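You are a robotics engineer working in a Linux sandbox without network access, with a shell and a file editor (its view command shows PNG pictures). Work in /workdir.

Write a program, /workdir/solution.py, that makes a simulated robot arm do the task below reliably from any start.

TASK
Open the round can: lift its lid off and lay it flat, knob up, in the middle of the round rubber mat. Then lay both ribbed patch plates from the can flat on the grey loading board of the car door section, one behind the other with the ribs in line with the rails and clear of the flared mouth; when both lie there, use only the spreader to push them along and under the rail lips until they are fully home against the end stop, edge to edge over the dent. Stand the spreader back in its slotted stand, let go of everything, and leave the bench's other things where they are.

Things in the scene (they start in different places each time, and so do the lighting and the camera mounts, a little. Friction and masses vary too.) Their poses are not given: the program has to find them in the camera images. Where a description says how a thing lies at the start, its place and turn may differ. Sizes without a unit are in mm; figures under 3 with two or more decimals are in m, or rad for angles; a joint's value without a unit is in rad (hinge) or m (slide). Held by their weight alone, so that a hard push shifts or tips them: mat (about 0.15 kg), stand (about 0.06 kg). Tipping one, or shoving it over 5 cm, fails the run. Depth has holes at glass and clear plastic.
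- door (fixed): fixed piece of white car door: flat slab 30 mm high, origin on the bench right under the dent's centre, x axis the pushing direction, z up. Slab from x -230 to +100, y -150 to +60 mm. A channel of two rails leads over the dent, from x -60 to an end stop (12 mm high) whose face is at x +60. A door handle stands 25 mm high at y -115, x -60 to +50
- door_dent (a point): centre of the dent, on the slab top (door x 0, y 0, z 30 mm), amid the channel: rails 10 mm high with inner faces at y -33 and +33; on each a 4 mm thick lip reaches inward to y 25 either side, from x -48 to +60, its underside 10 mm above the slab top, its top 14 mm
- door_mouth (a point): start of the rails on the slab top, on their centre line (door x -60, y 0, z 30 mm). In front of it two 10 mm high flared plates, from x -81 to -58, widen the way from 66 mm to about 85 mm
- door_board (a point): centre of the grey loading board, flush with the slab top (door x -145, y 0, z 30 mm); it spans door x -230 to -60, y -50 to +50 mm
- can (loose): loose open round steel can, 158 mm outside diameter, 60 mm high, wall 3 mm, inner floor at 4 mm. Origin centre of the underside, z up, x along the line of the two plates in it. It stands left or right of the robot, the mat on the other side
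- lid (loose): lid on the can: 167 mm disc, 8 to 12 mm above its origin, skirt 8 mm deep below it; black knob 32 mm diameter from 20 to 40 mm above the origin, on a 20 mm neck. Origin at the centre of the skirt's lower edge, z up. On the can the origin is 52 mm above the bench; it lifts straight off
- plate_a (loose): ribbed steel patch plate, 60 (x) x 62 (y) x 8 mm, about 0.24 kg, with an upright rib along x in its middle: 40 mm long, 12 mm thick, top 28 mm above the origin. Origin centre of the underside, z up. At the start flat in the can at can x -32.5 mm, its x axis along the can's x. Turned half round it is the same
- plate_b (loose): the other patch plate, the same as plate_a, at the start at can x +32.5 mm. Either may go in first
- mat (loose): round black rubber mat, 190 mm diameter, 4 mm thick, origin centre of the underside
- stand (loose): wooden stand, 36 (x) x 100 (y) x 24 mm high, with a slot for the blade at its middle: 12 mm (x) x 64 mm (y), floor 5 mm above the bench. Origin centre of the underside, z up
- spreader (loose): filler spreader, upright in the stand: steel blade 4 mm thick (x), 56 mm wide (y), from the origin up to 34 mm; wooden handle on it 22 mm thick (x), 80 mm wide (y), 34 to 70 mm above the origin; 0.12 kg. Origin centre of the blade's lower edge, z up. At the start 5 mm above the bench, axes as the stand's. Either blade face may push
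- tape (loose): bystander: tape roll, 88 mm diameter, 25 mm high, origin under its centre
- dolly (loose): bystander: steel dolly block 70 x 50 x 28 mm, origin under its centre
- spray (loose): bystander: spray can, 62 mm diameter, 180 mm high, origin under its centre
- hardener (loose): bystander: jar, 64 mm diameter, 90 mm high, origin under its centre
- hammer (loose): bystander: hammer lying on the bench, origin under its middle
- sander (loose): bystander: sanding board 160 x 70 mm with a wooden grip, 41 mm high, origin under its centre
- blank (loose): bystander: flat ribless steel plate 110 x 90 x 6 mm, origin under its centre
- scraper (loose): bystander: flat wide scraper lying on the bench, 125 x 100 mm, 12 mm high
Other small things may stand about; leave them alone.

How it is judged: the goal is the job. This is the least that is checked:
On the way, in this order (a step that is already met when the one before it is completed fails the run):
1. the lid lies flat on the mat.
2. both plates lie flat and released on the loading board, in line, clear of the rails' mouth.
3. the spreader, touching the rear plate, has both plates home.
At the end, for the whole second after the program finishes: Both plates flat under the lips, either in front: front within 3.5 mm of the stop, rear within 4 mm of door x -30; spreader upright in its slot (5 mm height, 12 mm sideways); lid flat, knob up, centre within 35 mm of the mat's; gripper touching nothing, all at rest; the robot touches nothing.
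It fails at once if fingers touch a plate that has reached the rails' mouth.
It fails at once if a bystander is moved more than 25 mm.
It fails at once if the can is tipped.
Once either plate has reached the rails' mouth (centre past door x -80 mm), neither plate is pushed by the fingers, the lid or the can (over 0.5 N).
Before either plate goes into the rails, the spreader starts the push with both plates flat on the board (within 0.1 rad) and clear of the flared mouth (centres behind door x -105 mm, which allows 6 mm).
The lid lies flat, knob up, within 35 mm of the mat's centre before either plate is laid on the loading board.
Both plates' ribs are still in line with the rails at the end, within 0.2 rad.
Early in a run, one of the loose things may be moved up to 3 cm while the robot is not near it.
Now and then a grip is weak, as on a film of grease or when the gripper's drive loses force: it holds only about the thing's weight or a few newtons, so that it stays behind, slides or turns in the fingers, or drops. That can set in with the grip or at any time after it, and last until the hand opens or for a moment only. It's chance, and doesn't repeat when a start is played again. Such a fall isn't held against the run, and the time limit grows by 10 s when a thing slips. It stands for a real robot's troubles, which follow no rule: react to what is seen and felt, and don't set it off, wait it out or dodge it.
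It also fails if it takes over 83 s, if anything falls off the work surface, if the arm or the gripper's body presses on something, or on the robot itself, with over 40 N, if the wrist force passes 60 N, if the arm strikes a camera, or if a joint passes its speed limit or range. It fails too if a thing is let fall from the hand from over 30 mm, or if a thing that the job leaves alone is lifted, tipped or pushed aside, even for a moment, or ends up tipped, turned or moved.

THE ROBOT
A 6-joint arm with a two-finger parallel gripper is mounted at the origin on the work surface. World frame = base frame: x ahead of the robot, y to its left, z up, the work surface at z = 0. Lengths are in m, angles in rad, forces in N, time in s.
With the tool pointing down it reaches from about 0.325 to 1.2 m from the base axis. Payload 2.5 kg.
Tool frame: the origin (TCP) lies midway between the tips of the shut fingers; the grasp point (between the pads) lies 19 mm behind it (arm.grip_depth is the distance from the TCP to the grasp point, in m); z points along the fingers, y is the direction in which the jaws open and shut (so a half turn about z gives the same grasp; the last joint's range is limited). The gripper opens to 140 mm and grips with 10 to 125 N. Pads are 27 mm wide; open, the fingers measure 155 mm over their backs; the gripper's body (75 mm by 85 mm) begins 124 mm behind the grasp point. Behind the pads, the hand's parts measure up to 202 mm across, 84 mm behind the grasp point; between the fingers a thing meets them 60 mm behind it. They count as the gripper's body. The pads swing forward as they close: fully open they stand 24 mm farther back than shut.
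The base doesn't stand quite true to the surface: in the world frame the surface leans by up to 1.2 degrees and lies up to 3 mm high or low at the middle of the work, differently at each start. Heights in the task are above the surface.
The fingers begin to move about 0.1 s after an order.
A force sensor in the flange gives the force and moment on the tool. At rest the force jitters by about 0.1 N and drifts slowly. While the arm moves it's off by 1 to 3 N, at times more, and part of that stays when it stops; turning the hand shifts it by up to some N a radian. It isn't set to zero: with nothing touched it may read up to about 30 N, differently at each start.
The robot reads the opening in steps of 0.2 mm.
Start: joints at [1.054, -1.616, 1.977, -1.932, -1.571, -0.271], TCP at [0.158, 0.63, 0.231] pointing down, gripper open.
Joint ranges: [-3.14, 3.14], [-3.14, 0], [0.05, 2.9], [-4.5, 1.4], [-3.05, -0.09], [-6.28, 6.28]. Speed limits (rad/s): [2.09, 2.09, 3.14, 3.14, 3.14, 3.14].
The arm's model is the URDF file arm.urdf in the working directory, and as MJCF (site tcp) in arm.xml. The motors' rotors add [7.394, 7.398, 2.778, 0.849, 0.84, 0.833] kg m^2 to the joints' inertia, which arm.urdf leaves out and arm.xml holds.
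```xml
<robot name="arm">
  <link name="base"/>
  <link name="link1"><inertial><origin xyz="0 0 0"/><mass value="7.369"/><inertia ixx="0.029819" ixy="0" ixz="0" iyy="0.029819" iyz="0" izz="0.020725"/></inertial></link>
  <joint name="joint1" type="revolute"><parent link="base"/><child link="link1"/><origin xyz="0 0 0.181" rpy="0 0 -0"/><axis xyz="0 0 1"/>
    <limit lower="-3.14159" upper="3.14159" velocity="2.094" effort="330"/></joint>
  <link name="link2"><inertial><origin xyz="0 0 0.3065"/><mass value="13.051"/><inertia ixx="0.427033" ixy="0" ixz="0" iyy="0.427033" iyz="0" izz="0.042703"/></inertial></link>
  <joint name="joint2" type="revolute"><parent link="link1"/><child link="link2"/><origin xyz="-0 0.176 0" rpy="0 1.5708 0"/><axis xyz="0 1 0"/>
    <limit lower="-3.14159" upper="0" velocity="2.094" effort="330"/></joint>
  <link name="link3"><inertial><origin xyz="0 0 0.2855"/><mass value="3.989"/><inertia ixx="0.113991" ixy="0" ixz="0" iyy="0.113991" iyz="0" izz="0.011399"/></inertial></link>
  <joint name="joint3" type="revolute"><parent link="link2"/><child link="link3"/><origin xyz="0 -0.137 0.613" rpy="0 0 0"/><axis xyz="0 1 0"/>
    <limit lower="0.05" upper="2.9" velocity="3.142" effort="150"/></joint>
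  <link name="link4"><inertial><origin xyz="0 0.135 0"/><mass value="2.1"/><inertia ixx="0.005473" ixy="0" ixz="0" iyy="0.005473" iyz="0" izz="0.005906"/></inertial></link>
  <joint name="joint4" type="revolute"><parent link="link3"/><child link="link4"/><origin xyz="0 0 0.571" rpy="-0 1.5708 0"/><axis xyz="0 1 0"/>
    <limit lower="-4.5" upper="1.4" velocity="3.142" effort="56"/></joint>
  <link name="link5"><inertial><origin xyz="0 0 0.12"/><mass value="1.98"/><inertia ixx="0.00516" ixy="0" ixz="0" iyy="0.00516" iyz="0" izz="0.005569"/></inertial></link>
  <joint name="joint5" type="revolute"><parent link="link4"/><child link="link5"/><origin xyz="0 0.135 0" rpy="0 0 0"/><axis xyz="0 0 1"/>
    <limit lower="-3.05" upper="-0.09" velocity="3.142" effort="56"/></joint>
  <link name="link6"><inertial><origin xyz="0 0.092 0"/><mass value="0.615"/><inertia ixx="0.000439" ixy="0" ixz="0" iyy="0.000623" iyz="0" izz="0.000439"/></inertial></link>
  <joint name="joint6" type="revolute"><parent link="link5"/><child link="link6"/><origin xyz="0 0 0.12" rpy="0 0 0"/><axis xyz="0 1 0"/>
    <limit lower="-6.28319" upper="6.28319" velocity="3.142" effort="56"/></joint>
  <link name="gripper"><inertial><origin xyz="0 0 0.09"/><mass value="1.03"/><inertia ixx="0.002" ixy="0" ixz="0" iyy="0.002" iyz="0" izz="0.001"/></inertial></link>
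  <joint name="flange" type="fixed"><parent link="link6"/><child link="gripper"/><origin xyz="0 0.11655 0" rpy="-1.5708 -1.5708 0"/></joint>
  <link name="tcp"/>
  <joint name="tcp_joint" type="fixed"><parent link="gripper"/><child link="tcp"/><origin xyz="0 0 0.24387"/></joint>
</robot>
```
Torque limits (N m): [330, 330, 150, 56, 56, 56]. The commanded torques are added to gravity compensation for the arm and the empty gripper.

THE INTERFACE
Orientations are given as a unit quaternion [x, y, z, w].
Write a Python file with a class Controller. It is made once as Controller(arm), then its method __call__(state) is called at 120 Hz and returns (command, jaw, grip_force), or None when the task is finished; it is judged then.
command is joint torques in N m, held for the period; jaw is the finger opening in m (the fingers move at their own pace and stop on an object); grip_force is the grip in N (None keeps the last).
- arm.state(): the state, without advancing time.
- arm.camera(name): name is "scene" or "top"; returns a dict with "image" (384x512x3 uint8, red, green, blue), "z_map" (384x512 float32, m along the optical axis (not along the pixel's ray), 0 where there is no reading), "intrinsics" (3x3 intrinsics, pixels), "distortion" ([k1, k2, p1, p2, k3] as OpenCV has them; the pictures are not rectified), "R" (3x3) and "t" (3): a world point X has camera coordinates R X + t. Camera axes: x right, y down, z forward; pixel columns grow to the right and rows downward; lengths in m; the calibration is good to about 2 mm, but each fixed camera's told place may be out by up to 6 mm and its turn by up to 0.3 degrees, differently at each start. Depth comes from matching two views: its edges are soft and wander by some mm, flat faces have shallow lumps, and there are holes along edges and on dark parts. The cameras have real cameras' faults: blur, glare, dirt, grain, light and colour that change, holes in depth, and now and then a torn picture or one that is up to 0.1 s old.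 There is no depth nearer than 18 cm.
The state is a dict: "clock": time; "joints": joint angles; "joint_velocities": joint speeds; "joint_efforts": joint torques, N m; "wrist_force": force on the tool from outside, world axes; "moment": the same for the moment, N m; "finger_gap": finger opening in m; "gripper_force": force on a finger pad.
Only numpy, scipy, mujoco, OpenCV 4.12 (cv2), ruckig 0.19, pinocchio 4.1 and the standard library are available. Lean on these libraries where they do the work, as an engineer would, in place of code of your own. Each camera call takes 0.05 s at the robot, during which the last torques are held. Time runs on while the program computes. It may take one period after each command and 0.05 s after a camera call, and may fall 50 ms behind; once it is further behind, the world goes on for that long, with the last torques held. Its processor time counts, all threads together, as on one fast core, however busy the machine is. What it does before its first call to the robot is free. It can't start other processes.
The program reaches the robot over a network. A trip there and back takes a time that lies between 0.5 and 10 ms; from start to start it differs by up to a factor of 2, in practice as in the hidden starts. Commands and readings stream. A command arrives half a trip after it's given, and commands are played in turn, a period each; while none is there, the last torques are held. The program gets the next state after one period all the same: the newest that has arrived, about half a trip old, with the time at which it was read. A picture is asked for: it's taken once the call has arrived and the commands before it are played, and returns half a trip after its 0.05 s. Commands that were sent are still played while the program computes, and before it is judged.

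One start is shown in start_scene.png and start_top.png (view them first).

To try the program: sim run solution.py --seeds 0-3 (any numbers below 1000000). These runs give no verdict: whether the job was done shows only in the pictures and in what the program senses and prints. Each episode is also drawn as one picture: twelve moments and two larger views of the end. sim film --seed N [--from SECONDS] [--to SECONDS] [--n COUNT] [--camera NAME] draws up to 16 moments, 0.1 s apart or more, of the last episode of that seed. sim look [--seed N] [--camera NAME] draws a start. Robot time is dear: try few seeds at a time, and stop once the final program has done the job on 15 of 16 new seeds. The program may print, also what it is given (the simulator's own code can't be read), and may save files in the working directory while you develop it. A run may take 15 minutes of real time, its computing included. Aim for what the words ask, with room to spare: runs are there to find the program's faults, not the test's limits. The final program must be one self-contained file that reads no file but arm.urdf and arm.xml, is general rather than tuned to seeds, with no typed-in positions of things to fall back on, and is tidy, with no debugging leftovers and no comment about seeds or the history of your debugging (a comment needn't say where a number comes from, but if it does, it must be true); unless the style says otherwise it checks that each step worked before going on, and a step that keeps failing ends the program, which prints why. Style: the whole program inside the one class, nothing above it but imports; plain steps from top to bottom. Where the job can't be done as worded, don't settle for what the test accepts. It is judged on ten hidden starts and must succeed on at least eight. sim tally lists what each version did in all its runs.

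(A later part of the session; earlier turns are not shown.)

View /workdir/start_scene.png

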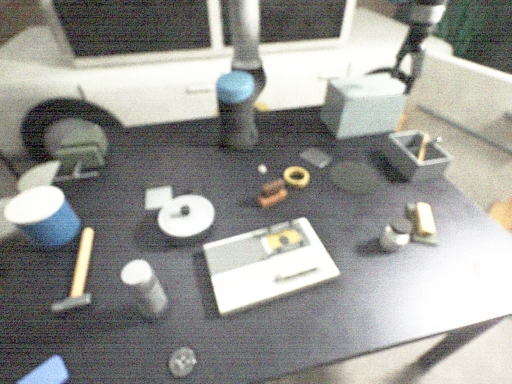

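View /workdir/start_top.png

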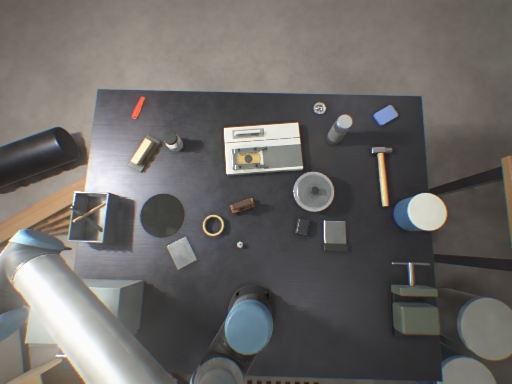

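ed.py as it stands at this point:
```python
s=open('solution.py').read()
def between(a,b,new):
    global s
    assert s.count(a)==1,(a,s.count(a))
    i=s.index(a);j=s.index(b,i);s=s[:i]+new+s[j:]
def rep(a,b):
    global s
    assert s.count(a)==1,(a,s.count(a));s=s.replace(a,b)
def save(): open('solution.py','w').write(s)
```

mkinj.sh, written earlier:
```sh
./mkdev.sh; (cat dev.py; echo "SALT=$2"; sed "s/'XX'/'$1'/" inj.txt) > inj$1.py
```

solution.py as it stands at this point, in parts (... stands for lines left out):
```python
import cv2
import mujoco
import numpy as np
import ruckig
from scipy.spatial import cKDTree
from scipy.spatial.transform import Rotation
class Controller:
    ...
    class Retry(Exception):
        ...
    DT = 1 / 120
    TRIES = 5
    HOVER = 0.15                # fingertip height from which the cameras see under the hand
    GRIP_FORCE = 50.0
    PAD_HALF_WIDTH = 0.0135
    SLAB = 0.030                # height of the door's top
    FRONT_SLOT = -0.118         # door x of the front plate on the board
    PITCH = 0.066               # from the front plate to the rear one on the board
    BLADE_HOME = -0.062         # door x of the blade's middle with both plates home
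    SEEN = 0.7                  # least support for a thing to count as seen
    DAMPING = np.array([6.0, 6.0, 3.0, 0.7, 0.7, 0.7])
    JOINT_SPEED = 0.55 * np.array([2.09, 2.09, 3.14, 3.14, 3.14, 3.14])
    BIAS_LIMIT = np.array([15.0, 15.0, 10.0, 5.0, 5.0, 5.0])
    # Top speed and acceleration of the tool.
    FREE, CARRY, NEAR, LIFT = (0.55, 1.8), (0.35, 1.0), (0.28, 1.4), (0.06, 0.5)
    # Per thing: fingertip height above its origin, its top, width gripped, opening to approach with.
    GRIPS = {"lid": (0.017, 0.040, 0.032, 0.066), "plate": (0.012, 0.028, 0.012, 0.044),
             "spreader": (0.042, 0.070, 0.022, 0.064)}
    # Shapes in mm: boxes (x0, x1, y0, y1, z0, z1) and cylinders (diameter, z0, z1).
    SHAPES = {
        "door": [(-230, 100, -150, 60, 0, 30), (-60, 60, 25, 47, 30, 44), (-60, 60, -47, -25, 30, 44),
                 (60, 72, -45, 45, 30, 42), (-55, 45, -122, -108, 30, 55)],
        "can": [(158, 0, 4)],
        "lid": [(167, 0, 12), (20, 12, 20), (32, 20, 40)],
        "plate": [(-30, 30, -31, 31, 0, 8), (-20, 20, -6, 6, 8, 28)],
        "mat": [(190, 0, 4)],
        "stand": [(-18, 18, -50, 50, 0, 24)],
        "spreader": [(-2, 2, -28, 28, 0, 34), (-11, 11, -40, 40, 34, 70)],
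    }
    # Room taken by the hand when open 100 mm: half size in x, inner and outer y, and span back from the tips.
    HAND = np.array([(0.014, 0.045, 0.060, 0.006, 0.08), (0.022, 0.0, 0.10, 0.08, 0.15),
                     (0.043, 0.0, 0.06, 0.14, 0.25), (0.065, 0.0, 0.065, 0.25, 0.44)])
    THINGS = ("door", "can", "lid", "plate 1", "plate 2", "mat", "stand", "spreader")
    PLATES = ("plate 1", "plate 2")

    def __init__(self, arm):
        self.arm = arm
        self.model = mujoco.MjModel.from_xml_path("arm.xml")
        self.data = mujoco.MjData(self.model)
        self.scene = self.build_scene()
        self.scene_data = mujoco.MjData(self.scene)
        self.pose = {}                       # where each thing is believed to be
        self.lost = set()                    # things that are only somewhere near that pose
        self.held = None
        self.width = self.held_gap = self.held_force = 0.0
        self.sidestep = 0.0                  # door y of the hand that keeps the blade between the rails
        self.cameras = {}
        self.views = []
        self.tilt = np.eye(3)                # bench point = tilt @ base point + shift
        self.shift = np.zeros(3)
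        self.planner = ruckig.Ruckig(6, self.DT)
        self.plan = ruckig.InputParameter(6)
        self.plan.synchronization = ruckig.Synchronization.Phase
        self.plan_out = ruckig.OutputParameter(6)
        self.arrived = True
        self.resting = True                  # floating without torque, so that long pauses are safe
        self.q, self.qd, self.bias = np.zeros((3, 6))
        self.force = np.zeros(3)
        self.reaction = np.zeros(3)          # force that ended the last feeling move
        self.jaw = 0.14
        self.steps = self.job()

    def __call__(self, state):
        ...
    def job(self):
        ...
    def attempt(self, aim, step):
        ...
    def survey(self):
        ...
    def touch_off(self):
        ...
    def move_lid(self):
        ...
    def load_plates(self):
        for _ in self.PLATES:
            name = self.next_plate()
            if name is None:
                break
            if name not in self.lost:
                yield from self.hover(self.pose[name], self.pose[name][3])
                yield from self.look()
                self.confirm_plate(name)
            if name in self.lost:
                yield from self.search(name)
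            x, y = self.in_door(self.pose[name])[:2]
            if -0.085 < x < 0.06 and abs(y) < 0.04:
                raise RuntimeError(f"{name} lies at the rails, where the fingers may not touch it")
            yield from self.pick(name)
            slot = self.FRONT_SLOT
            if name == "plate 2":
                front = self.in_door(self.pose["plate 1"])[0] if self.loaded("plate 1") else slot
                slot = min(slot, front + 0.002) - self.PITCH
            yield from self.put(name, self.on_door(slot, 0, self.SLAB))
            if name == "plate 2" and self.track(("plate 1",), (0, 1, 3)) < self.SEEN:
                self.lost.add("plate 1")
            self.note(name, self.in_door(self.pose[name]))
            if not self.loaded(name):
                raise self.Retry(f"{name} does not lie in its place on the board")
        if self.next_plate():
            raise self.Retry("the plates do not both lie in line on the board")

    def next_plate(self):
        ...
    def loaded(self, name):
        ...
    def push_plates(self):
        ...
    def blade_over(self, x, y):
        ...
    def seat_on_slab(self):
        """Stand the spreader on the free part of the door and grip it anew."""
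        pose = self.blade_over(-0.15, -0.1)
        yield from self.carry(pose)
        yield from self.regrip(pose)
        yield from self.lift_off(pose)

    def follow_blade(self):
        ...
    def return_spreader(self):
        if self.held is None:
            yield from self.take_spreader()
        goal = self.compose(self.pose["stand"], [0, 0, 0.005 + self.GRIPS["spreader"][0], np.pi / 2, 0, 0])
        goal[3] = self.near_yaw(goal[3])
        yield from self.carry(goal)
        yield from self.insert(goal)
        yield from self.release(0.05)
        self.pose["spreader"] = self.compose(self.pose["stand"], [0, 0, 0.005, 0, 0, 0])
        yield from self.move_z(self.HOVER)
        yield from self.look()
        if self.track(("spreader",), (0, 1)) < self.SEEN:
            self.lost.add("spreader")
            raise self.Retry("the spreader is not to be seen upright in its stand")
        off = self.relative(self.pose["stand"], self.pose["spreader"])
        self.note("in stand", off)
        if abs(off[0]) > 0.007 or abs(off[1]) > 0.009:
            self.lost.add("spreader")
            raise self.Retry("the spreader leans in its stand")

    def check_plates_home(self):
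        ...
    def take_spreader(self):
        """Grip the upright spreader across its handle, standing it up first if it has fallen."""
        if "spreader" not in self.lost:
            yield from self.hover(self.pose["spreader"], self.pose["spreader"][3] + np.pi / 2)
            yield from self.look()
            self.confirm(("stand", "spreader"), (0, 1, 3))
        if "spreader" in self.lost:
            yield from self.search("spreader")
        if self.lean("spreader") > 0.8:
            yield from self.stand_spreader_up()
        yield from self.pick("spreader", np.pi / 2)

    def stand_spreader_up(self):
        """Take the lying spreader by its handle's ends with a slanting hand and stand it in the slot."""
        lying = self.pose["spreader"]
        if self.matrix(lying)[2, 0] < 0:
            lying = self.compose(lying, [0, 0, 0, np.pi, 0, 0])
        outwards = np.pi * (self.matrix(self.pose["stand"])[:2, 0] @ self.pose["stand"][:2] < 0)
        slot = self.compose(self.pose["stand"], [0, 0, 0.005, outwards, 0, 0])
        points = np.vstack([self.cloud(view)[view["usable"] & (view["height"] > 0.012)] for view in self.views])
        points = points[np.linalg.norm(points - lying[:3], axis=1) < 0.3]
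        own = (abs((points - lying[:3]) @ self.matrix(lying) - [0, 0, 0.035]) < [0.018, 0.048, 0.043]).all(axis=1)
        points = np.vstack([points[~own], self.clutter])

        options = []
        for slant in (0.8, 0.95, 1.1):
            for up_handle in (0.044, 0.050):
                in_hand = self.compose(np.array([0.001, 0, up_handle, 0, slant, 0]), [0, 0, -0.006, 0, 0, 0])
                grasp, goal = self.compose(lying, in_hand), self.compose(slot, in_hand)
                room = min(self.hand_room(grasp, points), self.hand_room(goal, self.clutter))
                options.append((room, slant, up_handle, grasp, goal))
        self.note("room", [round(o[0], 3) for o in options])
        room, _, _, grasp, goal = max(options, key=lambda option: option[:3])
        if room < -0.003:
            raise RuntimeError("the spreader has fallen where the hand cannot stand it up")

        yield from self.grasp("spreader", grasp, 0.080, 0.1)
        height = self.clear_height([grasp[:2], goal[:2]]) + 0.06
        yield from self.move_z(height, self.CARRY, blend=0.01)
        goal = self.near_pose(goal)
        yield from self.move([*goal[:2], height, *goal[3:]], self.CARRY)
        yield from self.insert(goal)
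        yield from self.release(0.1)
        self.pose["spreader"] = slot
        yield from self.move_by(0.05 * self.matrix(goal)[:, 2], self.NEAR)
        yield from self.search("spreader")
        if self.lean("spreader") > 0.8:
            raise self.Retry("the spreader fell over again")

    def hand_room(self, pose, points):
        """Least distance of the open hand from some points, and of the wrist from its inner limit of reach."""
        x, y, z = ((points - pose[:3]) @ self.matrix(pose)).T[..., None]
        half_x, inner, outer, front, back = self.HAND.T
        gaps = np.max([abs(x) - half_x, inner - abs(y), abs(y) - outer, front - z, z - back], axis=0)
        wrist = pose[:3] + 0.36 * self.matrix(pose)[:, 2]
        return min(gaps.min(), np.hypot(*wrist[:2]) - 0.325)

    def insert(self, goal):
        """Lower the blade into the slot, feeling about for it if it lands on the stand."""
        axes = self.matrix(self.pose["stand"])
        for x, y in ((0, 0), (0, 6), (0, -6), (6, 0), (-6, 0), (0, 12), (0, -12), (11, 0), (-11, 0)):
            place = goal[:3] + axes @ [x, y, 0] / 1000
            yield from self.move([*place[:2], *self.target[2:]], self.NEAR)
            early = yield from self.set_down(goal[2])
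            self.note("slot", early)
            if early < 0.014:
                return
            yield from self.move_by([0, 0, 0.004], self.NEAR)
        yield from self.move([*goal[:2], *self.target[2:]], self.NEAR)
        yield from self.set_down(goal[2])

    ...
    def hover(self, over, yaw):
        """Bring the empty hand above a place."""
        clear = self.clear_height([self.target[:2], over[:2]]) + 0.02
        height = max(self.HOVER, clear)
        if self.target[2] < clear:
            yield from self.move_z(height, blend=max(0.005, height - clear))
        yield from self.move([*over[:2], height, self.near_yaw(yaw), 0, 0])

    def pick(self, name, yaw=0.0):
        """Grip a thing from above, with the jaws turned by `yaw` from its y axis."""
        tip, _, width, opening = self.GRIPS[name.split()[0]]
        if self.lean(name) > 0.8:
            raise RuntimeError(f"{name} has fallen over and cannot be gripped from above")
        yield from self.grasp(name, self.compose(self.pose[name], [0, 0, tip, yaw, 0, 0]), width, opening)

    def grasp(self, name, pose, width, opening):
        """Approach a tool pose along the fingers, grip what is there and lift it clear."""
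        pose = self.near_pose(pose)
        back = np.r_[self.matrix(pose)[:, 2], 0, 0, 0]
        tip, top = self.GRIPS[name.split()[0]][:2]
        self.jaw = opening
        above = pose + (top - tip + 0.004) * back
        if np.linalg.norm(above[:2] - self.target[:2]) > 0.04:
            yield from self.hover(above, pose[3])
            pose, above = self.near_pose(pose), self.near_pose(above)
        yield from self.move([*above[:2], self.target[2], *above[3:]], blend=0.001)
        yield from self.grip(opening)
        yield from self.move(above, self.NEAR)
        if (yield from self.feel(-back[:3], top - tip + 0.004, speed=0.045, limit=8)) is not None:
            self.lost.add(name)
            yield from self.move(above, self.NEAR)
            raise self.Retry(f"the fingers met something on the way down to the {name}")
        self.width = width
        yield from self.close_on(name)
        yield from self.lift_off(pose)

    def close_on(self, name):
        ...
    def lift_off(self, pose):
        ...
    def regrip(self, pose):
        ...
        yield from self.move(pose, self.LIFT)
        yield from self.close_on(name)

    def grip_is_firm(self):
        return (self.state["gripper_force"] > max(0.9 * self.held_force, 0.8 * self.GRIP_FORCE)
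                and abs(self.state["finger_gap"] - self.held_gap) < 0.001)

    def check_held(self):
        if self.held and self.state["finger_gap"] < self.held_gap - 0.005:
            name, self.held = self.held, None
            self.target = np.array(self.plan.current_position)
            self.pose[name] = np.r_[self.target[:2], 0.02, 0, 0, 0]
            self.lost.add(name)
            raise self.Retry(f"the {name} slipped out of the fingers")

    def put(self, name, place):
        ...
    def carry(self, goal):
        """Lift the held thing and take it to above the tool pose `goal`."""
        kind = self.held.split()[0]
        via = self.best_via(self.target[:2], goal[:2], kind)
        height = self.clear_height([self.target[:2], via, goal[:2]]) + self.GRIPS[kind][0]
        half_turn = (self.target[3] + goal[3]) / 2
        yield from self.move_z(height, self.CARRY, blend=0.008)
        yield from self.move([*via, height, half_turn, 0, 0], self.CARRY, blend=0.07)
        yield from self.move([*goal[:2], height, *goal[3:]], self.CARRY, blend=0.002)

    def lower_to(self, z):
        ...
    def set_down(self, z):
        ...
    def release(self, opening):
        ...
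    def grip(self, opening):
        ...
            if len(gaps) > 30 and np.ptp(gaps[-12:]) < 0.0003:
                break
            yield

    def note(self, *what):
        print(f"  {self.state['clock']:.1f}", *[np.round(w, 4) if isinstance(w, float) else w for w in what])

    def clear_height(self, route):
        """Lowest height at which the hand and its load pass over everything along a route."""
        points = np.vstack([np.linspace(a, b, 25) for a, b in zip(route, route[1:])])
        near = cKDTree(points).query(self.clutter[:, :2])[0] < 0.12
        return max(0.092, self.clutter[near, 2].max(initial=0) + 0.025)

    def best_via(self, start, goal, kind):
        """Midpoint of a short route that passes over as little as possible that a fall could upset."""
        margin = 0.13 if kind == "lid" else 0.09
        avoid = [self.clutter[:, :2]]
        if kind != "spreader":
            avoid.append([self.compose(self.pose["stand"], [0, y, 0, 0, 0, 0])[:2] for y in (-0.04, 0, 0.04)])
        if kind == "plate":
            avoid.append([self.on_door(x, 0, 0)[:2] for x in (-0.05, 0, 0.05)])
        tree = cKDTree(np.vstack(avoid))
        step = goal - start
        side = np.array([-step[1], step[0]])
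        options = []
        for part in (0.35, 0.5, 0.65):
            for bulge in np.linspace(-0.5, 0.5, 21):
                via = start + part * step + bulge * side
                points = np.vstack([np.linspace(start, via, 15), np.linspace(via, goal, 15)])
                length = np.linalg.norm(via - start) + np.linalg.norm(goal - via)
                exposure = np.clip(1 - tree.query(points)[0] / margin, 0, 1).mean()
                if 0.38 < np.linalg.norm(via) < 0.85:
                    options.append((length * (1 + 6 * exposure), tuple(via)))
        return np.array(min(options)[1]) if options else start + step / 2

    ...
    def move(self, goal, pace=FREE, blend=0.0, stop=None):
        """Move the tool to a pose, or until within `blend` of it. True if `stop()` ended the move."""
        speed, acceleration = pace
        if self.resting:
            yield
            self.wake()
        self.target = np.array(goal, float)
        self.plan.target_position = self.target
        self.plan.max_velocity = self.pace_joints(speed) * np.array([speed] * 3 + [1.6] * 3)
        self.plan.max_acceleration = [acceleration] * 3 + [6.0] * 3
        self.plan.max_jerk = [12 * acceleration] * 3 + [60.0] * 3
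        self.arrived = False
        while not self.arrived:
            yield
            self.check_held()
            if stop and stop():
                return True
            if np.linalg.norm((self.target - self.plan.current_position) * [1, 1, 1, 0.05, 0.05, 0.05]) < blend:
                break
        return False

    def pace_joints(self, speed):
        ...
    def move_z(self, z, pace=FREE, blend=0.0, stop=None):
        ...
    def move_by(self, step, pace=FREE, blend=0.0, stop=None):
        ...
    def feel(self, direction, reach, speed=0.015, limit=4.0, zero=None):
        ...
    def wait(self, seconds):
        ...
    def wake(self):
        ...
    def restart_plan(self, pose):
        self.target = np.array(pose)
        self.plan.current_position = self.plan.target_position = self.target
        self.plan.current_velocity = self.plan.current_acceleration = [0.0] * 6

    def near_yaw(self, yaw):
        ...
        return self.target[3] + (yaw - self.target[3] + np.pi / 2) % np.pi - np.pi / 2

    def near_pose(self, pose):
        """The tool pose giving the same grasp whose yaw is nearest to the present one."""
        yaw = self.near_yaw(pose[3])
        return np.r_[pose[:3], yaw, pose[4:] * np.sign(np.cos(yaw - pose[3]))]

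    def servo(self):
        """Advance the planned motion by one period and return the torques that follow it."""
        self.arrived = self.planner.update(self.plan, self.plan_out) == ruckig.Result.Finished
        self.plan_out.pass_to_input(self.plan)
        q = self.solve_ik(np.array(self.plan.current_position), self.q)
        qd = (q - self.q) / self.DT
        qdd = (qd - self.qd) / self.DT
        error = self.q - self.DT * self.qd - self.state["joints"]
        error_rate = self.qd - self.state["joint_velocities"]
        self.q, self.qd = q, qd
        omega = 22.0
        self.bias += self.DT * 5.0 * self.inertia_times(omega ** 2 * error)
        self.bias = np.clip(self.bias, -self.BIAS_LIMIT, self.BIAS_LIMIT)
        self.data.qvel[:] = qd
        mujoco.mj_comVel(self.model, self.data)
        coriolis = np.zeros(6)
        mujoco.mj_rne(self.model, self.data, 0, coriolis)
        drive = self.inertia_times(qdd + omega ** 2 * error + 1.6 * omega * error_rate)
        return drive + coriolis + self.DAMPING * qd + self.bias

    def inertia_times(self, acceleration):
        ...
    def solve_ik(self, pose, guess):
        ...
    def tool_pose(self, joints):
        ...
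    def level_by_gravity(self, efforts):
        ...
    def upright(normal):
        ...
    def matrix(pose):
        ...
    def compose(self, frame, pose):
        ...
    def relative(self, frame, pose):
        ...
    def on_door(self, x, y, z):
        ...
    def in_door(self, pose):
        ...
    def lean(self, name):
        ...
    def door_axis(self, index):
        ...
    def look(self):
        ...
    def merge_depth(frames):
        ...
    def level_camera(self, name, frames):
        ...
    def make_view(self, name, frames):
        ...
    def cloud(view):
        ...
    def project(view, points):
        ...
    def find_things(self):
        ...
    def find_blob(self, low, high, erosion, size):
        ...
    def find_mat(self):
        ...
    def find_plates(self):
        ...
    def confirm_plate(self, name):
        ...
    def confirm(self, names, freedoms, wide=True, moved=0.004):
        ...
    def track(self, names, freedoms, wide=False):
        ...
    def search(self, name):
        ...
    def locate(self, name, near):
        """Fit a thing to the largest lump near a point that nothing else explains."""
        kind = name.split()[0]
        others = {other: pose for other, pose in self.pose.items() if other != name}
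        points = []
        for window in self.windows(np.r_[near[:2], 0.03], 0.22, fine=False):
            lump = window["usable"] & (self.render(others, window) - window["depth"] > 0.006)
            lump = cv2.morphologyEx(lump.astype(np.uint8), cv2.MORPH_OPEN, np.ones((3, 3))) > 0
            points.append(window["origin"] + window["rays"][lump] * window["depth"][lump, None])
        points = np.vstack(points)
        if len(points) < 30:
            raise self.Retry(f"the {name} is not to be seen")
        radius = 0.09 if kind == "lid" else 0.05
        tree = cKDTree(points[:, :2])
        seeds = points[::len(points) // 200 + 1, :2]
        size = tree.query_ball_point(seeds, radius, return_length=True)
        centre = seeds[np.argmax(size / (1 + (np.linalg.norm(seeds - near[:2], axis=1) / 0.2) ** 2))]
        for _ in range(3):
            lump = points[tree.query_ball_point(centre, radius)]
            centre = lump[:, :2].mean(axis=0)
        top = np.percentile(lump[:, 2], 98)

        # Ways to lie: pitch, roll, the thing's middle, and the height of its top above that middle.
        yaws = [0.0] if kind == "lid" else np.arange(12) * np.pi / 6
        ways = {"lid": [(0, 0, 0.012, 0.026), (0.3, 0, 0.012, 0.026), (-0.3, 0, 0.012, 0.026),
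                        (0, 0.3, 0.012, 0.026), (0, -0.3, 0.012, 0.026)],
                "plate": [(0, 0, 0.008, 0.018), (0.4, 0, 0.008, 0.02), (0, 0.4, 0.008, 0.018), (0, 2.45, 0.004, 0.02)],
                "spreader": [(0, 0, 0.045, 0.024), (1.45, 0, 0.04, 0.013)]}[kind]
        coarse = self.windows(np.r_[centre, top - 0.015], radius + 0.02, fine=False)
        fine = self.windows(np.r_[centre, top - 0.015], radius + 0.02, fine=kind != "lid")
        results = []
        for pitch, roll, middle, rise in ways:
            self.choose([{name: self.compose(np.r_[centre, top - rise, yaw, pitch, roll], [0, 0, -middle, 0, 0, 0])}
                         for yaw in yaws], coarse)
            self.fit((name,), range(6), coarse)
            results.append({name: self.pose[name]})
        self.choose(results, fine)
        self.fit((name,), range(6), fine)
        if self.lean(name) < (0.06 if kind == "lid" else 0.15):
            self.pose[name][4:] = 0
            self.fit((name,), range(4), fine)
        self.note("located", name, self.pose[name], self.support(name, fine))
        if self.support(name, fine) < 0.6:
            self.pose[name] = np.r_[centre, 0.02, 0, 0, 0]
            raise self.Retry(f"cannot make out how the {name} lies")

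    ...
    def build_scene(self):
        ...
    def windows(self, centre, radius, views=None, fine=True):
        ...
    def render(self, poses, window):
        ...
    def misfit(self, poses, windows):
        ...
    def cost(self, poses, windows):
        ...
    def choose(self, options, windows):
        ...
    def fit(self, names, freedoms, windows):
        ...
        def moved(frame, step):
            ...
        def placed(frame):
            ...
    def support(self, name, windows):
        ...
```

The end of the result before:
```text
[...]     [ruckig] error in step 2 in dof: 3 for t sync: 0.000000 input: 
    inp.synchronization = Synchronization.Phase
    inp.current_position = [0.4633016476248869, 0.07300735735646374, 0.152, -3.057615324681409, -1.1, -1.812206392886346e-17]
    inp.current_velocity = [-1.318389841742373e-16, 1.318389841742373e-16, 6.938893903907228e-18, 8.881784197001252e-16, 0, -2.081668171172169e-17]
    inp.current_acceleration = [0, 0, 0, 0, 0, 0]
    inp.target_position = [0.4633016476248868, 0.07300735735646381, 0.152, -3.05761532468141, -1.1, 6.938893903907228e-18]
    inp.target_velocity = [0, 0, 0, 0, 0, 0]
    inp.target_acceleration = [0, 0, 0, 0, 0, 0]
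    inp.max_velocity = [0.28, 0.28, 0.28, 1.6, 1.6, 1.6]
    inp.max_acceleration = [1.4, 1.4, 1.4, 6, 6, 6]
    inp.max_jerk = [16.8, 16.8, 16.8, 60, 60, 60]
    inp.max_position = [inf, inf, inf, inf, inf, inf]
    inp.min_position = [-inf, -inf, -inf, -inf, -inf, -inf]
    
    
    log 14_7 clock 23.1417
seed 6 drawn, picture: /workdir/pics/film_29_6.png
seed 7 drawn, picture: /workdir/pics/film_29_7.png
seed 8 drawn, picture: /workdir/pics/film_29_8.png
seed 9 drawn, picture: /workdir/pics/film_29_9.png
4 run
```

```bash
cd /workdir; python -c "
import cv2,numpy as np
a=[cv2.imread(f'pics/film_29_{s}.png')[675:] for s in (6,7,8)]
cv2.imwrite('m.png',np.vstack(a))"
```

View /workdir/m.png

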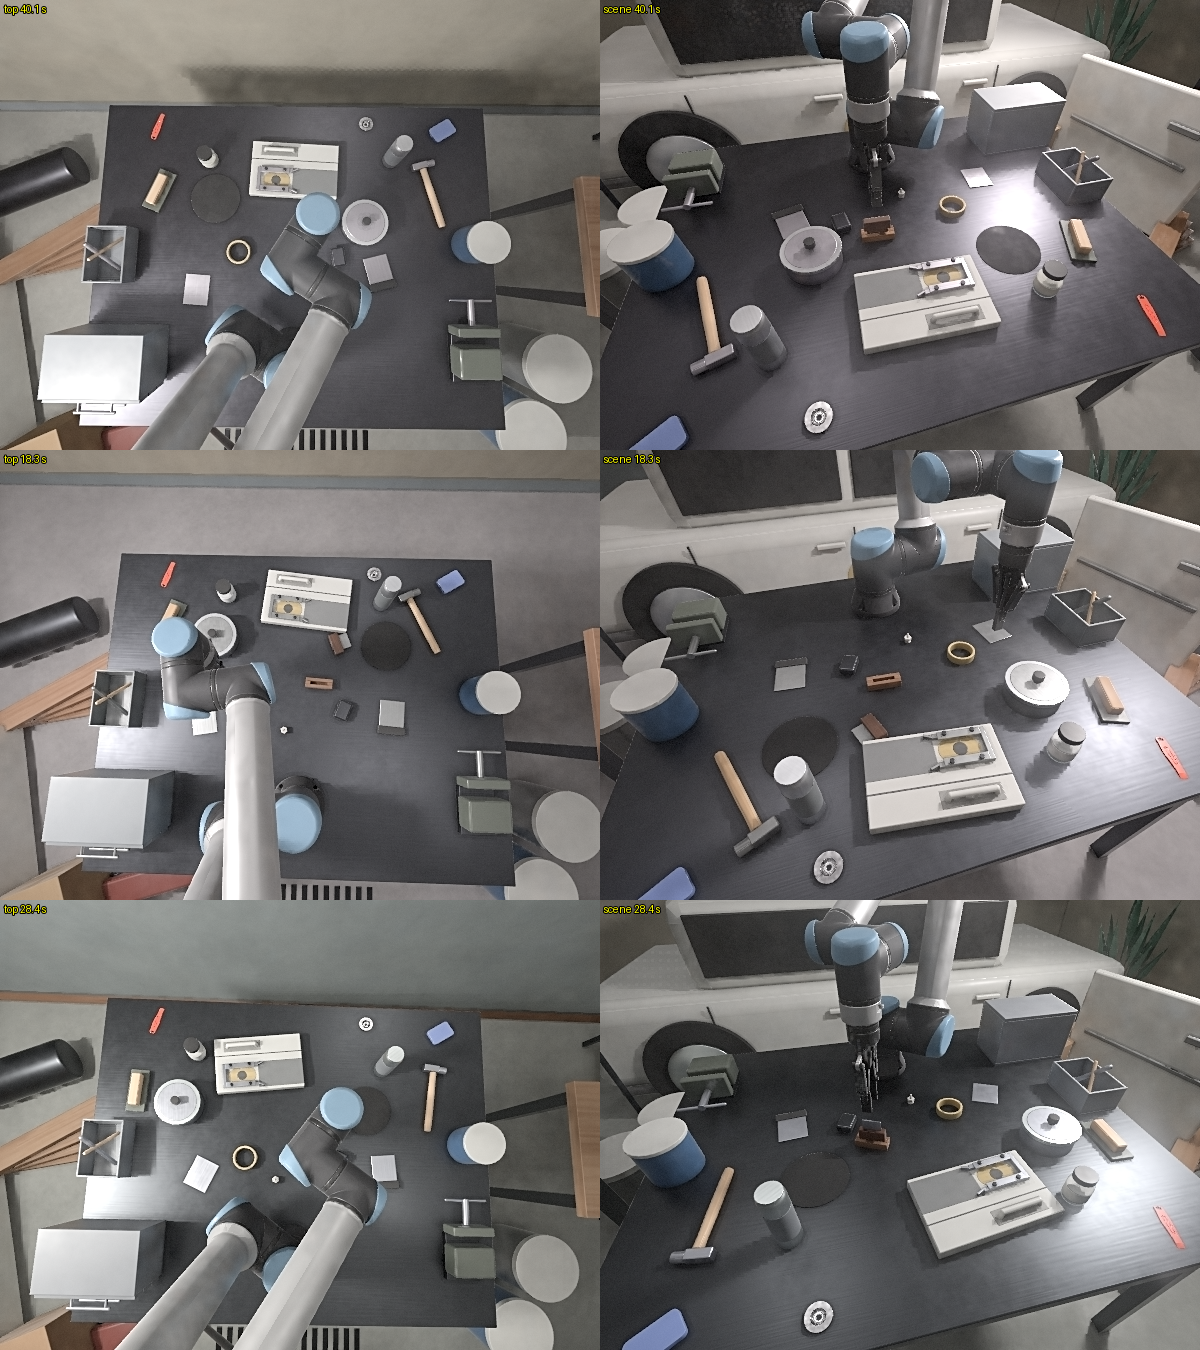

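```bash
cd /workdir; cat > edit4.py <<'E'
from ed import *
between("    # Room taken by the hand","    THINGS = (",'''    FREE_SLAB = (-0.15, -0.10)  # door x and y of a bare spot on its top
''')
rep("self.blade_over(-0.15, -0.1)","self.blade_over(*self.FREE_SLAB)")
rep("(0.35, 1.0), (0.28","(0.3, 1.0), (0.28")
rep('''            yield from self.pick(name)
            slot''','''            if self.lean(name) > 0.8:
                yield from self.turn_over(name, 0, 0.004, 0.060)
                raise self.Retry(f"{name} lay on its back and had to be turned over")
            yield from self.pick(name)
            slot''')
rep('''        if self.lean("spreader") > 0.8:
            yield from self.stand''','''        if self.lean("spreader") > 2.3:
            yield from self.turn_over("spreader", 1, 0.050, 0.080)
            yield from self.search("spreader")
        if self.lean("spreader") > 0.8:
            yield from self.stand''')
between('''        points = np.vstack([self.cloud(view)[view["usable"] & (view["height"] > 0.012)]''','''        options = []
        for slant''','''        points = self.points_round("spreader")
''')
rep('''self.hand_room(grasp, points), self.hand_room(goal, self.clutter))''','''self.hand_room(grasp, 0.1, points), self.hand_room(goal, 0.1, self.clutter))''')
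rep('''        if self.matrix(lying)[2, 0] < 0:
''','''        if abs(self.matrix(lying)[2, 1]) > 0.6:
            raise RuntimeError("the spreader stands on its side, which the hand cannot put right")
        if self.matrix(lying)[2, 0] < 0:
''')
between('''        height = self.clear_height([grasp[:2], goal[:2]]) + 0.06''','''        yield from self.insert(goal)
        yield from self.release(0.1)''','''        goal = yield from self.carry_slanting(goal)
''')
between("    def hand_room","    def insert","")
rep('''    def grasp(self''','''    def turn_over(self, name, axis, middle, width):
        """Take a thing lying on its back by the ends of one axis and roll it over on the bare slab."""
        frame = self.matrix(self.pose[name])
        centre = self.pose[name][:3] + middle * frame[:, 2]
        facing = np.cross(frame[:, axis], [0, 0, 1])
        facing *= 1 if facing @ frame[:, 2] > 0 else -1
        points = self.points_round(name)
        for slant in (0.7, 0.5, 0.3, 0.15, 0.0):
            grasp = self.compose(np.r_[centre, np.arctan2(facing[1], facing[0]), slant, 0], [0, 0, -0.012, 0, 0, 0])
            if abs(frame[2, axis]) < 0.4 and self.hand_room(grasp, width + 0.018, points) > -0.002:
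                break
        else:
            raise RuntimeError(f"the {name} has fallen where the hand cannot turn it over")
        self.note("turn over", slant)
        yield from self.grasp(name, grasp, width, width + 0.018)
        goal = self.on_door(*self.FREE_SLAB, self.SLAB + 0.016)
        goal[3:] = np.arctan2(-goal[1], -goal[0]), -1.1, 0
        goal = yield from self.carry_slanting(goal)
        yield from self.set_down(goal[2])
        yield from self.release(width + 0.03)
        yield from self.wait(0.2)
        yield from self.move_by(0.06 * self.matrix(goal)[:, 2], self.NEAR)
        self.pose[name] = np.r_[goal[:3], 0, 0, 0]
        self.lost.add(name)

    def carry_slanting(self, goal):
        """Carry the held thing to above a slanting tool pose, and return that pose as it is reached."""
        goal = self.near_pose(goal)
        height = max(self.clear_height([self.target[:2], goal[:2]]) + 0.05, 0.14)
        yield from self.move_z(height, self.CARRY, blend=0.01)
        yield from self.move([*goal[:2], height, *goal[3:]], self.CARRY)
        return goal

    def points_round(self, name):
        """What the latest views show near a thing, without the thing itself and the bench."""
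        pose = self.pose[name]
        points = np.vstack([self.cloud(view)[view["usable"] & (view["height"] > 0.012)] for view in self.views])
        points = points[np.linalg.norm(points - pose[:3], axis=1) < 0.3]
        boxes = np.array(self.SHAPES[name.split()[0]]) / 1000
        local = (points - pose[:3]) @ self.matrix(pose)
        own = ((local > boxes[:, ::2].min(axis=0) - 0.008) & (local < boxes[:, 1::2].max(axis=0) + 0.008)).all(axis=1)
        return np.vstack([points[~own], self.clutter])

    def hand_room(self, pose, opening, points):
        """Least distance of the open hand from some points, and of the wrist from its inner limit of reach."""
        # Pads, finger links, body and wrist: half size in x, inner and outer y, and span back from the tips.
        half_x, inner, outer, front, back = np.transpose([
            (0.014, opening / 2 - 0.004, opening / 2 + 0.009, 0.006, 0.08), (0.022, 0, 0.1, 0.08, 0.15),
            (0.043, 0, 0.06, 0.14, 0.25), (0.065, 0, 0.065, 0.25, 0.44)])
        x, y, z = ((points - pose[:3]) @ self.matrix(pose)).T[..., None]
        gaps = np.max([abs(x) - half_x, inner - abs(y), abs(y) - outer, front - z, z - back], axis=0)
        wrist = pose[:3] + 0.36 * self.matrix(pose)[:, 2]
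        return min(np.partition(gaps.min(axis=1), 3)[3], np.hypot(*wrist[:2]) - 0.325)

    def grasp(self''')
rep('''"spreader": [(0, 0, 0.045, 0.024), (1.45, 0, 0.04, 0.013)]}[kind]''','''"spreader": [(0, 0, 0.045, 0.024), (1.45, 0, 0.04, 0.013), (0, np.pi, 0.05, 0.024),
                             (0, 1.5, 0.045, 0.038)]}[kind]''')
rep('''            results.append({name: self.pose[name]})
        self.choose(results, fine)
''','''            if self.pose[name][2] > -0.008:
                results.append({name: self.pose[name]})
        self.choose(results or [{}], fine)
''')
rep('''        if self.support(name, fine) < 0.6:''','''        if not results or self.support(name, fine) < self.SEEN:''')
rep('''        if self.track(("spreader",), (0, 1)) < self.SEEN:''','''        if self.track(("spreader",), (0, 1, 2)) < self.SEEN:''')
rep('''        if abs(off[0]) > 0.007 or abs(off[1]) > 0.009:''','''        if (abs(off[:3] - [0, 0, 0.005]) > [0.008, 0.009, 0.005]).any():''')
rep('"the spreader leans in its stand"','"the spreader does not stand straight in its slot"')
# planner
rep('''        self.target = np.array(goal, float)
        self.plan.target_position = self.target
''','''        self.target = np.round(goal, 6)
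        self.plan.target_position = self.target
''')
rep('''        self.target = np.array(pose)
        self.plan.current''','''        self.target = np.round(pose, 6)
        self.plan.current''')
rep('''        self.arrived = self.planner.update(self.plan, self.plan_out) == ruckig.Result.Finished
        self.plan_out.pass_to_input(self.plan)
''','''        if not self.arrived:
            self.advance_plan()
''')
rep('''    def servo(self''','''    def advance_plan(self):
        try:
            self.plan.synchronization = ruckig.Synchronization.Phase
            result = self.planner.update(self.plan, self.plan_out)
        except ruckig.RuckigError:           # axes that are all but still cannot always be synchronised
            self.plan.synchronization = ruckig.Synchronization.No
            result = self.planner.update(self.plan, self.plan_out)
        self.plan_out.pass_to_input(self.plan)
        self.arrived = result == ruckig.Result.Finished
        if self.arrived:
            self.restart_plan(self.plan.target_position)

    def servo(self''')
rep('''        self.plan.synchronization = ruckig.Synchronization.Phase
        self.plan_out''','''        self.plan_out''')
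between("    def clear_height","    def best_via",'''    def clear_height(self, route, radius=0.09):
        """Lowest height at which the hand and its load pass over everything along a route."""
        tree = cKDTree(np.vstack([np.linspace(a, b, 25) for a, b in zip(route, route[1:])]))
        tops = [0.06, *(self.clutter[tree.query(self.clutter[:, :2])[0] < radius, 2] + 0.008)]
        for name, top in (("spreader", 0.07), ("lid", 0.04)):
            if name != self.held and tree.query(self.pose[name][:2])[0] < radius + 0.01:
                tops.append(self.pose[name][2] + top)
        return max(tops) + 0.016

''')
rep('''        height = self.clear_height([self.target[:2], via, goal[:2]]) + self.GRIPS[kind][0]
''','''        radius = 0.125 if kind == "lid" else 0.09
        height = self.clear_height([self.target[:2], via, goal[:2]], radius) + self.GRIPS[kind][0]
        height = max(height, self.target[2])
''')
rep("yield from self.move_z(height, self.CARRY, blend=0.008)","yield from self.move_z(height, self.CARRY, blend=0.006)")
rep('''        clear = self.clear_height([self.target[:2], over[:2]]) + 0.02
''','''        clear = self.clear_height([self.target[:2], over[:2]], 0.12) + 0.025
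''')
save()
E
python edit4.py; grep -n "def check_held" -A9 solution.py; python -c "
import ruckig;print(ruckig.Synchronization.No, ruckig.RuckigError)"
cat >> inj.txt <<'E'
E
sh mkinj.sh A 0; sh mkinj.sh B 0; sim run injA.py --seeds 6-7 | grep -v " gap \| mat " & sim run injB.py --seeds 8-9 | grep -v " mat " > b.txt; wait; cat b.txt
```

```text
494:    def check_held(self):
495-        if self.held and self.state["finger_gap"] < self.held_gap - 0.005:
496-            name, self.held = self.held, None
497-            self.target = np.array(self.plan.current_position)
498-            self.pose[name] = np.r_[self.target[:2], 0.02, 0, 0, 0]
499-            self.lost.add(name)
500-            raise self.Retry(f"the {name} slipped out of the fingers")
501-
502-    def put(self, name, place):
503-        """Carry the held thing to a place, set it down, let go and see where it lies."""
seed 6: ran (54.07 s, 3.81 s of it while the program computed)
  peaks (forces smoothed over 0.04 s; joint_speed as a share of its limit): {'wrist_N': 22.37, 'joint_speed': 0.55}
  printed:
      0.1 track ('can', 'lid') [ 2.8 -0.4  0.   0. ] 0.9374 2
      0.1 track ('stand', 'spreader') [-0.7  3.   0.  -7.3] 0.8698 2
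      9.2 touch [ 0.0013 -0.0019 -0.0002]
      10.9 track ('can', 'lid') [-0.1 -0.2  0.   0. ] 0.9472 2
    INJECT lid 15.1917 [ 0.569 -0.018  0.131 -1.619  0.     0.   ]
       * 15.3 firm False lid 32.2 0.0301 [0.569 0.015 0.131]
    15.5 s: the lid slipped out of the fingers
      17.0 located lid [ 0.5539  0.0649  0.0271 -0.1823 -0.3225  0.0828] 0.9693
       * 21.48 firm True lid 50.7 0.0289 [0.548 0.064 0.043]
      25.2 lid down 0.0007 0.0289 50.492
      26.3 track ('lid',) [-2.7  0.9  0.   0. ] 0.9803 2
      26.3 track ('can',) [ 0.2 -0.8  0.   0. ] 0.9252 2
      26.3 plates [np.float64(0.9), np.float64(0.96)]
      28.8 track ('can', 'plate 2', 'plate 1') [ 0.1 -0.5  0.   0. ] 0.9711 2
      28.8 track ('plate 1',) [ 0.4 -1.5  0.   0. ] 0.9886 2
    INJECT plate 1 32.2833 [ 0.528 -0.222  0.088 -0.491  0.     0.   ]
       * 32.39 firm False plate 1 36.8 0.01 [ 0.54  -0.201  0.088]
    32.6 s: the plate 1 slipped out of the fingers
      34.2 located plate 1 [ 0.5322 -0.1677  0.0011 -0.6915  0.      0.    ] 0.9342
    37.7 s: the fingers met something on the way down to the plate 1
      39.3 located plate 1 [ 0.5317 -0.1671  0.0013  2.4797  0.      0.    ] 0.9408
    42.7 s: the fingers met something on the way down to the plate 1
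      44.3 located plate 1 [ 0.5312 -0.1679  0.0014 -0.6368  0.      0.    ] 0.9487
    47.7 s: the fingers met something on the way down to the plate 1
      49.3 located plate 1 [ 0.5321 -0.1671  0.0011 -0.6332  0.      0.    ] 0.9322
    52.7 s: the fingers met something on the way down to the plate 1
    Stopped: could not plates in 5 attempts
    log 15_-3 clock 52.6917
seed 7: ran (80.13 s, 3.55 s of it while the program computed)
  peaks (forces smoothed over 0.04 s; joint_speed as a share of its limit): {'wrist_N': 22.3, 'joint_speed': 0.55}
  printed:
      0.1 track ('can', 'lid') [0.1 1.6 0.  0. ] 0.9379 2
      0.1 track ('stand', 'spreader') [-1.1  1.9  0.  77. ] 0.8702 2
      9.4 touch [ 0.0026 -0.0007 -0.0014]
      10.9 track ('can', 'lid') [ 0.7 -0.   0.   0. ] 0.9467 2
    INJECT lid 14.6667 [ 0.587  0.311  0.181 -1.684  0.     0.   ]
       * 14.78 firm False lid 32.4 0.0301 [0.583 0.286 0.181]
    15.0 s: the lid slipped out of the fingers
      16.2 located lid [ 0.5652  0.1914  0.0314 -0.1627 -0.0276  0.3785] 0.9688
       * 20.48 firm True lid 50.6 0.0289 [0.564 0.185 0.047]
       * 21.75 firm False lid 37.9 0.0297 [0.564 0.138 0.181]
       * 21.84 firm True lid 51.2 0.0285 [0.565 0.11  0.181]
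      25.1 lid down 0.0037 0.0285 55.4002
      26.1 track ('lid',) [0.7 1.9 0.  0. ] 0.9728 2
      26.1 track ('can',) [-0.1  0.1  0.   0. ] 0.901 2
      26.1 plates [np.float64(0.89), np.float64(0.95)]
      28.6 track ('can', 'plate 2', 'plate 1') [ 0.5 -0.2  0.   0. ] 0.9492 2
      28.6 track ('plate 1',) [-0.1  0.4  0.   0. ] 0.9422 1
    INJECT plate 1 32.7917 [ 0.531  0.048  0.088 -2.359  0.     0.   ]
       * 32.9 firm False plate 1 36.9 0.01 [0.547 0.031 0.088]
    33.1 s: the plate 1 slipped out of the fingers
      34.6 located plate 1 [ 0.5781  0.0128 -0.0014  0.874   0.      0.    ] 0.9745
       * 38.12 firm True plate 1 52.2 0.0092 [0.578 0.013 0.011]
      41.1 plate 1 down -0.001 0.0092 51.5191
      42.1 track ('plate 1',) [ 0.4 -1.8  0.   1.9] 0.994 2
      42.1 plate 1 [-0.1197 -0.0006  0.03    0.0019  0.      0.    ]
      44.1 track ('can', 'plate 2') [ 0.8 -0.1  0.   0. ] 0.9298 2
      44.1 track ('plate 2',) [-1.3 -2.1  0.   0. ] 0.9059 1
    INJECT plate 2 47.4583 [ 0.613  0.285  0.088 -2.812  0.     0.   ]
       * 47.57 firm False plate 2 37.3 0.01 [0.609 0.253 0.088]
    47.8 s: the plate 2 slipped out of the fingers
      49.6 located plate 2 [ 0.6262  0.1859  0.0248  0.6113 -0.0034  2.4494] 0.9298
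      49.6 turn over 0.7
       * 54.24 firm True plate 2 50.1 0.0585 [0.623 0.19  0.013]
    58.6 s: plate 2 lay on its back and had to be turned over
      61.0 located plate 2 [ 0.7914 -0.1039  0.0557  1.4328  0.034   2.4359] 0.963
      61.0 turn over 0.7
    68.7 s: plate 2 lay on its back and had to be turned over
      71.1 located plate 2 [ 0.8107 -0.1059  0.0577 -1.6862 -0.0287 -3.1154] 0.9465
      71.1 turn over 0.7
    78.8 s: plate 2 lay on its back and had to be turned over
    Stopped: could not plates in 5 attempts
    log -9_-16 clock 78.825
seed 6 drawn, picture: /workdir/pics/film_31_6.png
seed 7 drawn, picture: /workdir/pics/film_31_7.png
2 run
seed 8: ran (47.66 s, 1.28 s of it while the program computed)
  peaks (forces smoothed over 0.04 s; joint_speed as a share of its limit): {'wrist_N': 18.68, 'joint_speed': 0.54}
  printed:
      0.1 track ('can', 'lid') [ 0.7 -0.2  0.   0. ] 0.9529 2
      0.1 track ('stand', 'spreader') [ 0.4 -1.3  0.  28.4] 0.7952 2
      9.2 touch [-0.003   0.0018 -0.0004]
      10.9 track ('stand', 'spreader') [ 2.1 -1.   0.   9.9] 0.81 2
      13.5 spreader gap 0.0202 48.9982
    INJECT spreader 14.9083 [ 0.58  -0.061  0.118 -2.609  0.     0.   ]
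       * 15.02 firm False spreader 27.5 0.021 [ 0.612 -0.053  0.118]
    the spreader slipped out of the fingers
      16.7 located spreader [ 0.6991 -0.096   0.0105  1.9662  1.5252 -1.6884] 0.9815
      16.7 track ('stand',) [ 1.  -0.8  0.  -1.2] 0.8652 2
      16.7 room [np.float64(0.019), np.float64(0.021), np.float64(0.019), np.float64(0.021), np.float64(0.011), np.float64(0.013)]
      21.1 spreader gap 0.0776 52.0741
       * 21.1 firm True spreader 52.1 0.0776 [ 0.659 -0.118  0.007]
      25.2 slot 0.0007
      28.5 located spreader [ 0.4285 -0.1004  0.0015  2.7839  0.      0.    ] 0.8432
      28.5 track ('stand',) [  1.   -1.4   0.  -27. ] 0.8054 2
      32.5 spreader gap 0.0202 51.2351
      34.8 slot 0.0153
      35.6 slot 0.0152
      36.5 slot 0.0152
      37.4 slot 0.0152
      38.4 slot 0.0153
      39.3 slot 0.0152
      40.3 slot 0.0152
      41.2 slot 0.0153
      42.2 slot 0.0153
      46.0 track ('spreader',) [-3.  -0.1 -1.6  0. ] 0.9108 2
      46.0 in stand [0.0027 0.0013 0.0034 0.     0.     0.    ]
    Job done.
    log 7_2 clock 46.05
seed 9: ran (43.98 s, 1.43 s of it while the program computed)
  peaks (forces smoothed over 0.04 s; joint_speed as a share of its limit): {'wrist_N': 20.57, 'joint_speed': 0.55}
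  printed:
      0.1 track ('can', 'lid') [-0.9 -0.   0.   0. ] 0.9611 2
      0.1 track ('stand', 'spreader') [   -0.8    -2.1     0.  -6353.6] 0.9172 2
      9.2 touch [-0.0012 -0.0001 -0.002 ]
      10.6 track ('stand', 'spreader') [-0.1  0.1  0.  -3.7] 0.912 2
      13.1 spreader gap 0.02 49.3161
       * 13.28 firm False spreader 36.4 0.0207 [0.468 0.073 0.05 ]
    13.5 s: the grip on the spreader is weak; gripping anew
      15.4 spreader gap 0.02 49.5088
       * 15.42 firm True spreader 49.5 0.02 [0.468 0.073 0.047]
    INJECT spreader 17.1417 [ 0.628 -0.109  0.118 -2.767  0.     0.   ]
       * 17.25 firm False spreader 28.0 0.021 [ 0.652 -0.135  0.118]
    the spreader slipped out of the fingers
      19.4 located spreader [ 0.7379 -0.2653  0.01    1.3376  1.5653 -0.5665] 0.9674
      19.4 track ('stand',) [ -1.4  -0.9   0.  -44.6] 0.9885 2
      19.4 room [np.float64(0.012), np.float64(0.012), np.float64(0.02), np.float64(0.019), np.float64(0.027), np.float64(0.024)]
      24.5 spreader gap 0.0774 52.7925
       * 24.48 firm True spreader 52.8 0.0774 [ 0.724 -0.226  0.006]
      29.4 slot 0.0014
      33.0 located spreader [0.4697 0.0755 0.0037 0.1068 0.     0.    ] 0.904
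      33.0 track ('stand',) [ -0.3  -0.1   0.  -38.5] 0.9356 2
      37.4 spreader gap 0.0202 49.0867
      40.3 slot -0.0011
      42.3 track ('spreader',) [ 1.  -0.6 -0.8  0. ] 0.9126 2
      42.3 in stand [-0.0009  0.0006  0.0042  0.      0.      0.    ]
    Job done.
    log 14_7 clock 42.2917
seed 8 drawn, picture: /workdir/pics/film_33_8.png
seed 9 drawn, picture: /workdir/pics/film_33_9.png
2 run
Traceback (most recent call last):
  File "<string>", line 2, in <module>
    import ruckig;print(ruckig.Synchronization.No, ruckig.RuckigError)
    ^^^^^^^^^^^^^
ImportError: libstdc++.so.6: cannot open shared object file: No such file or directory
```

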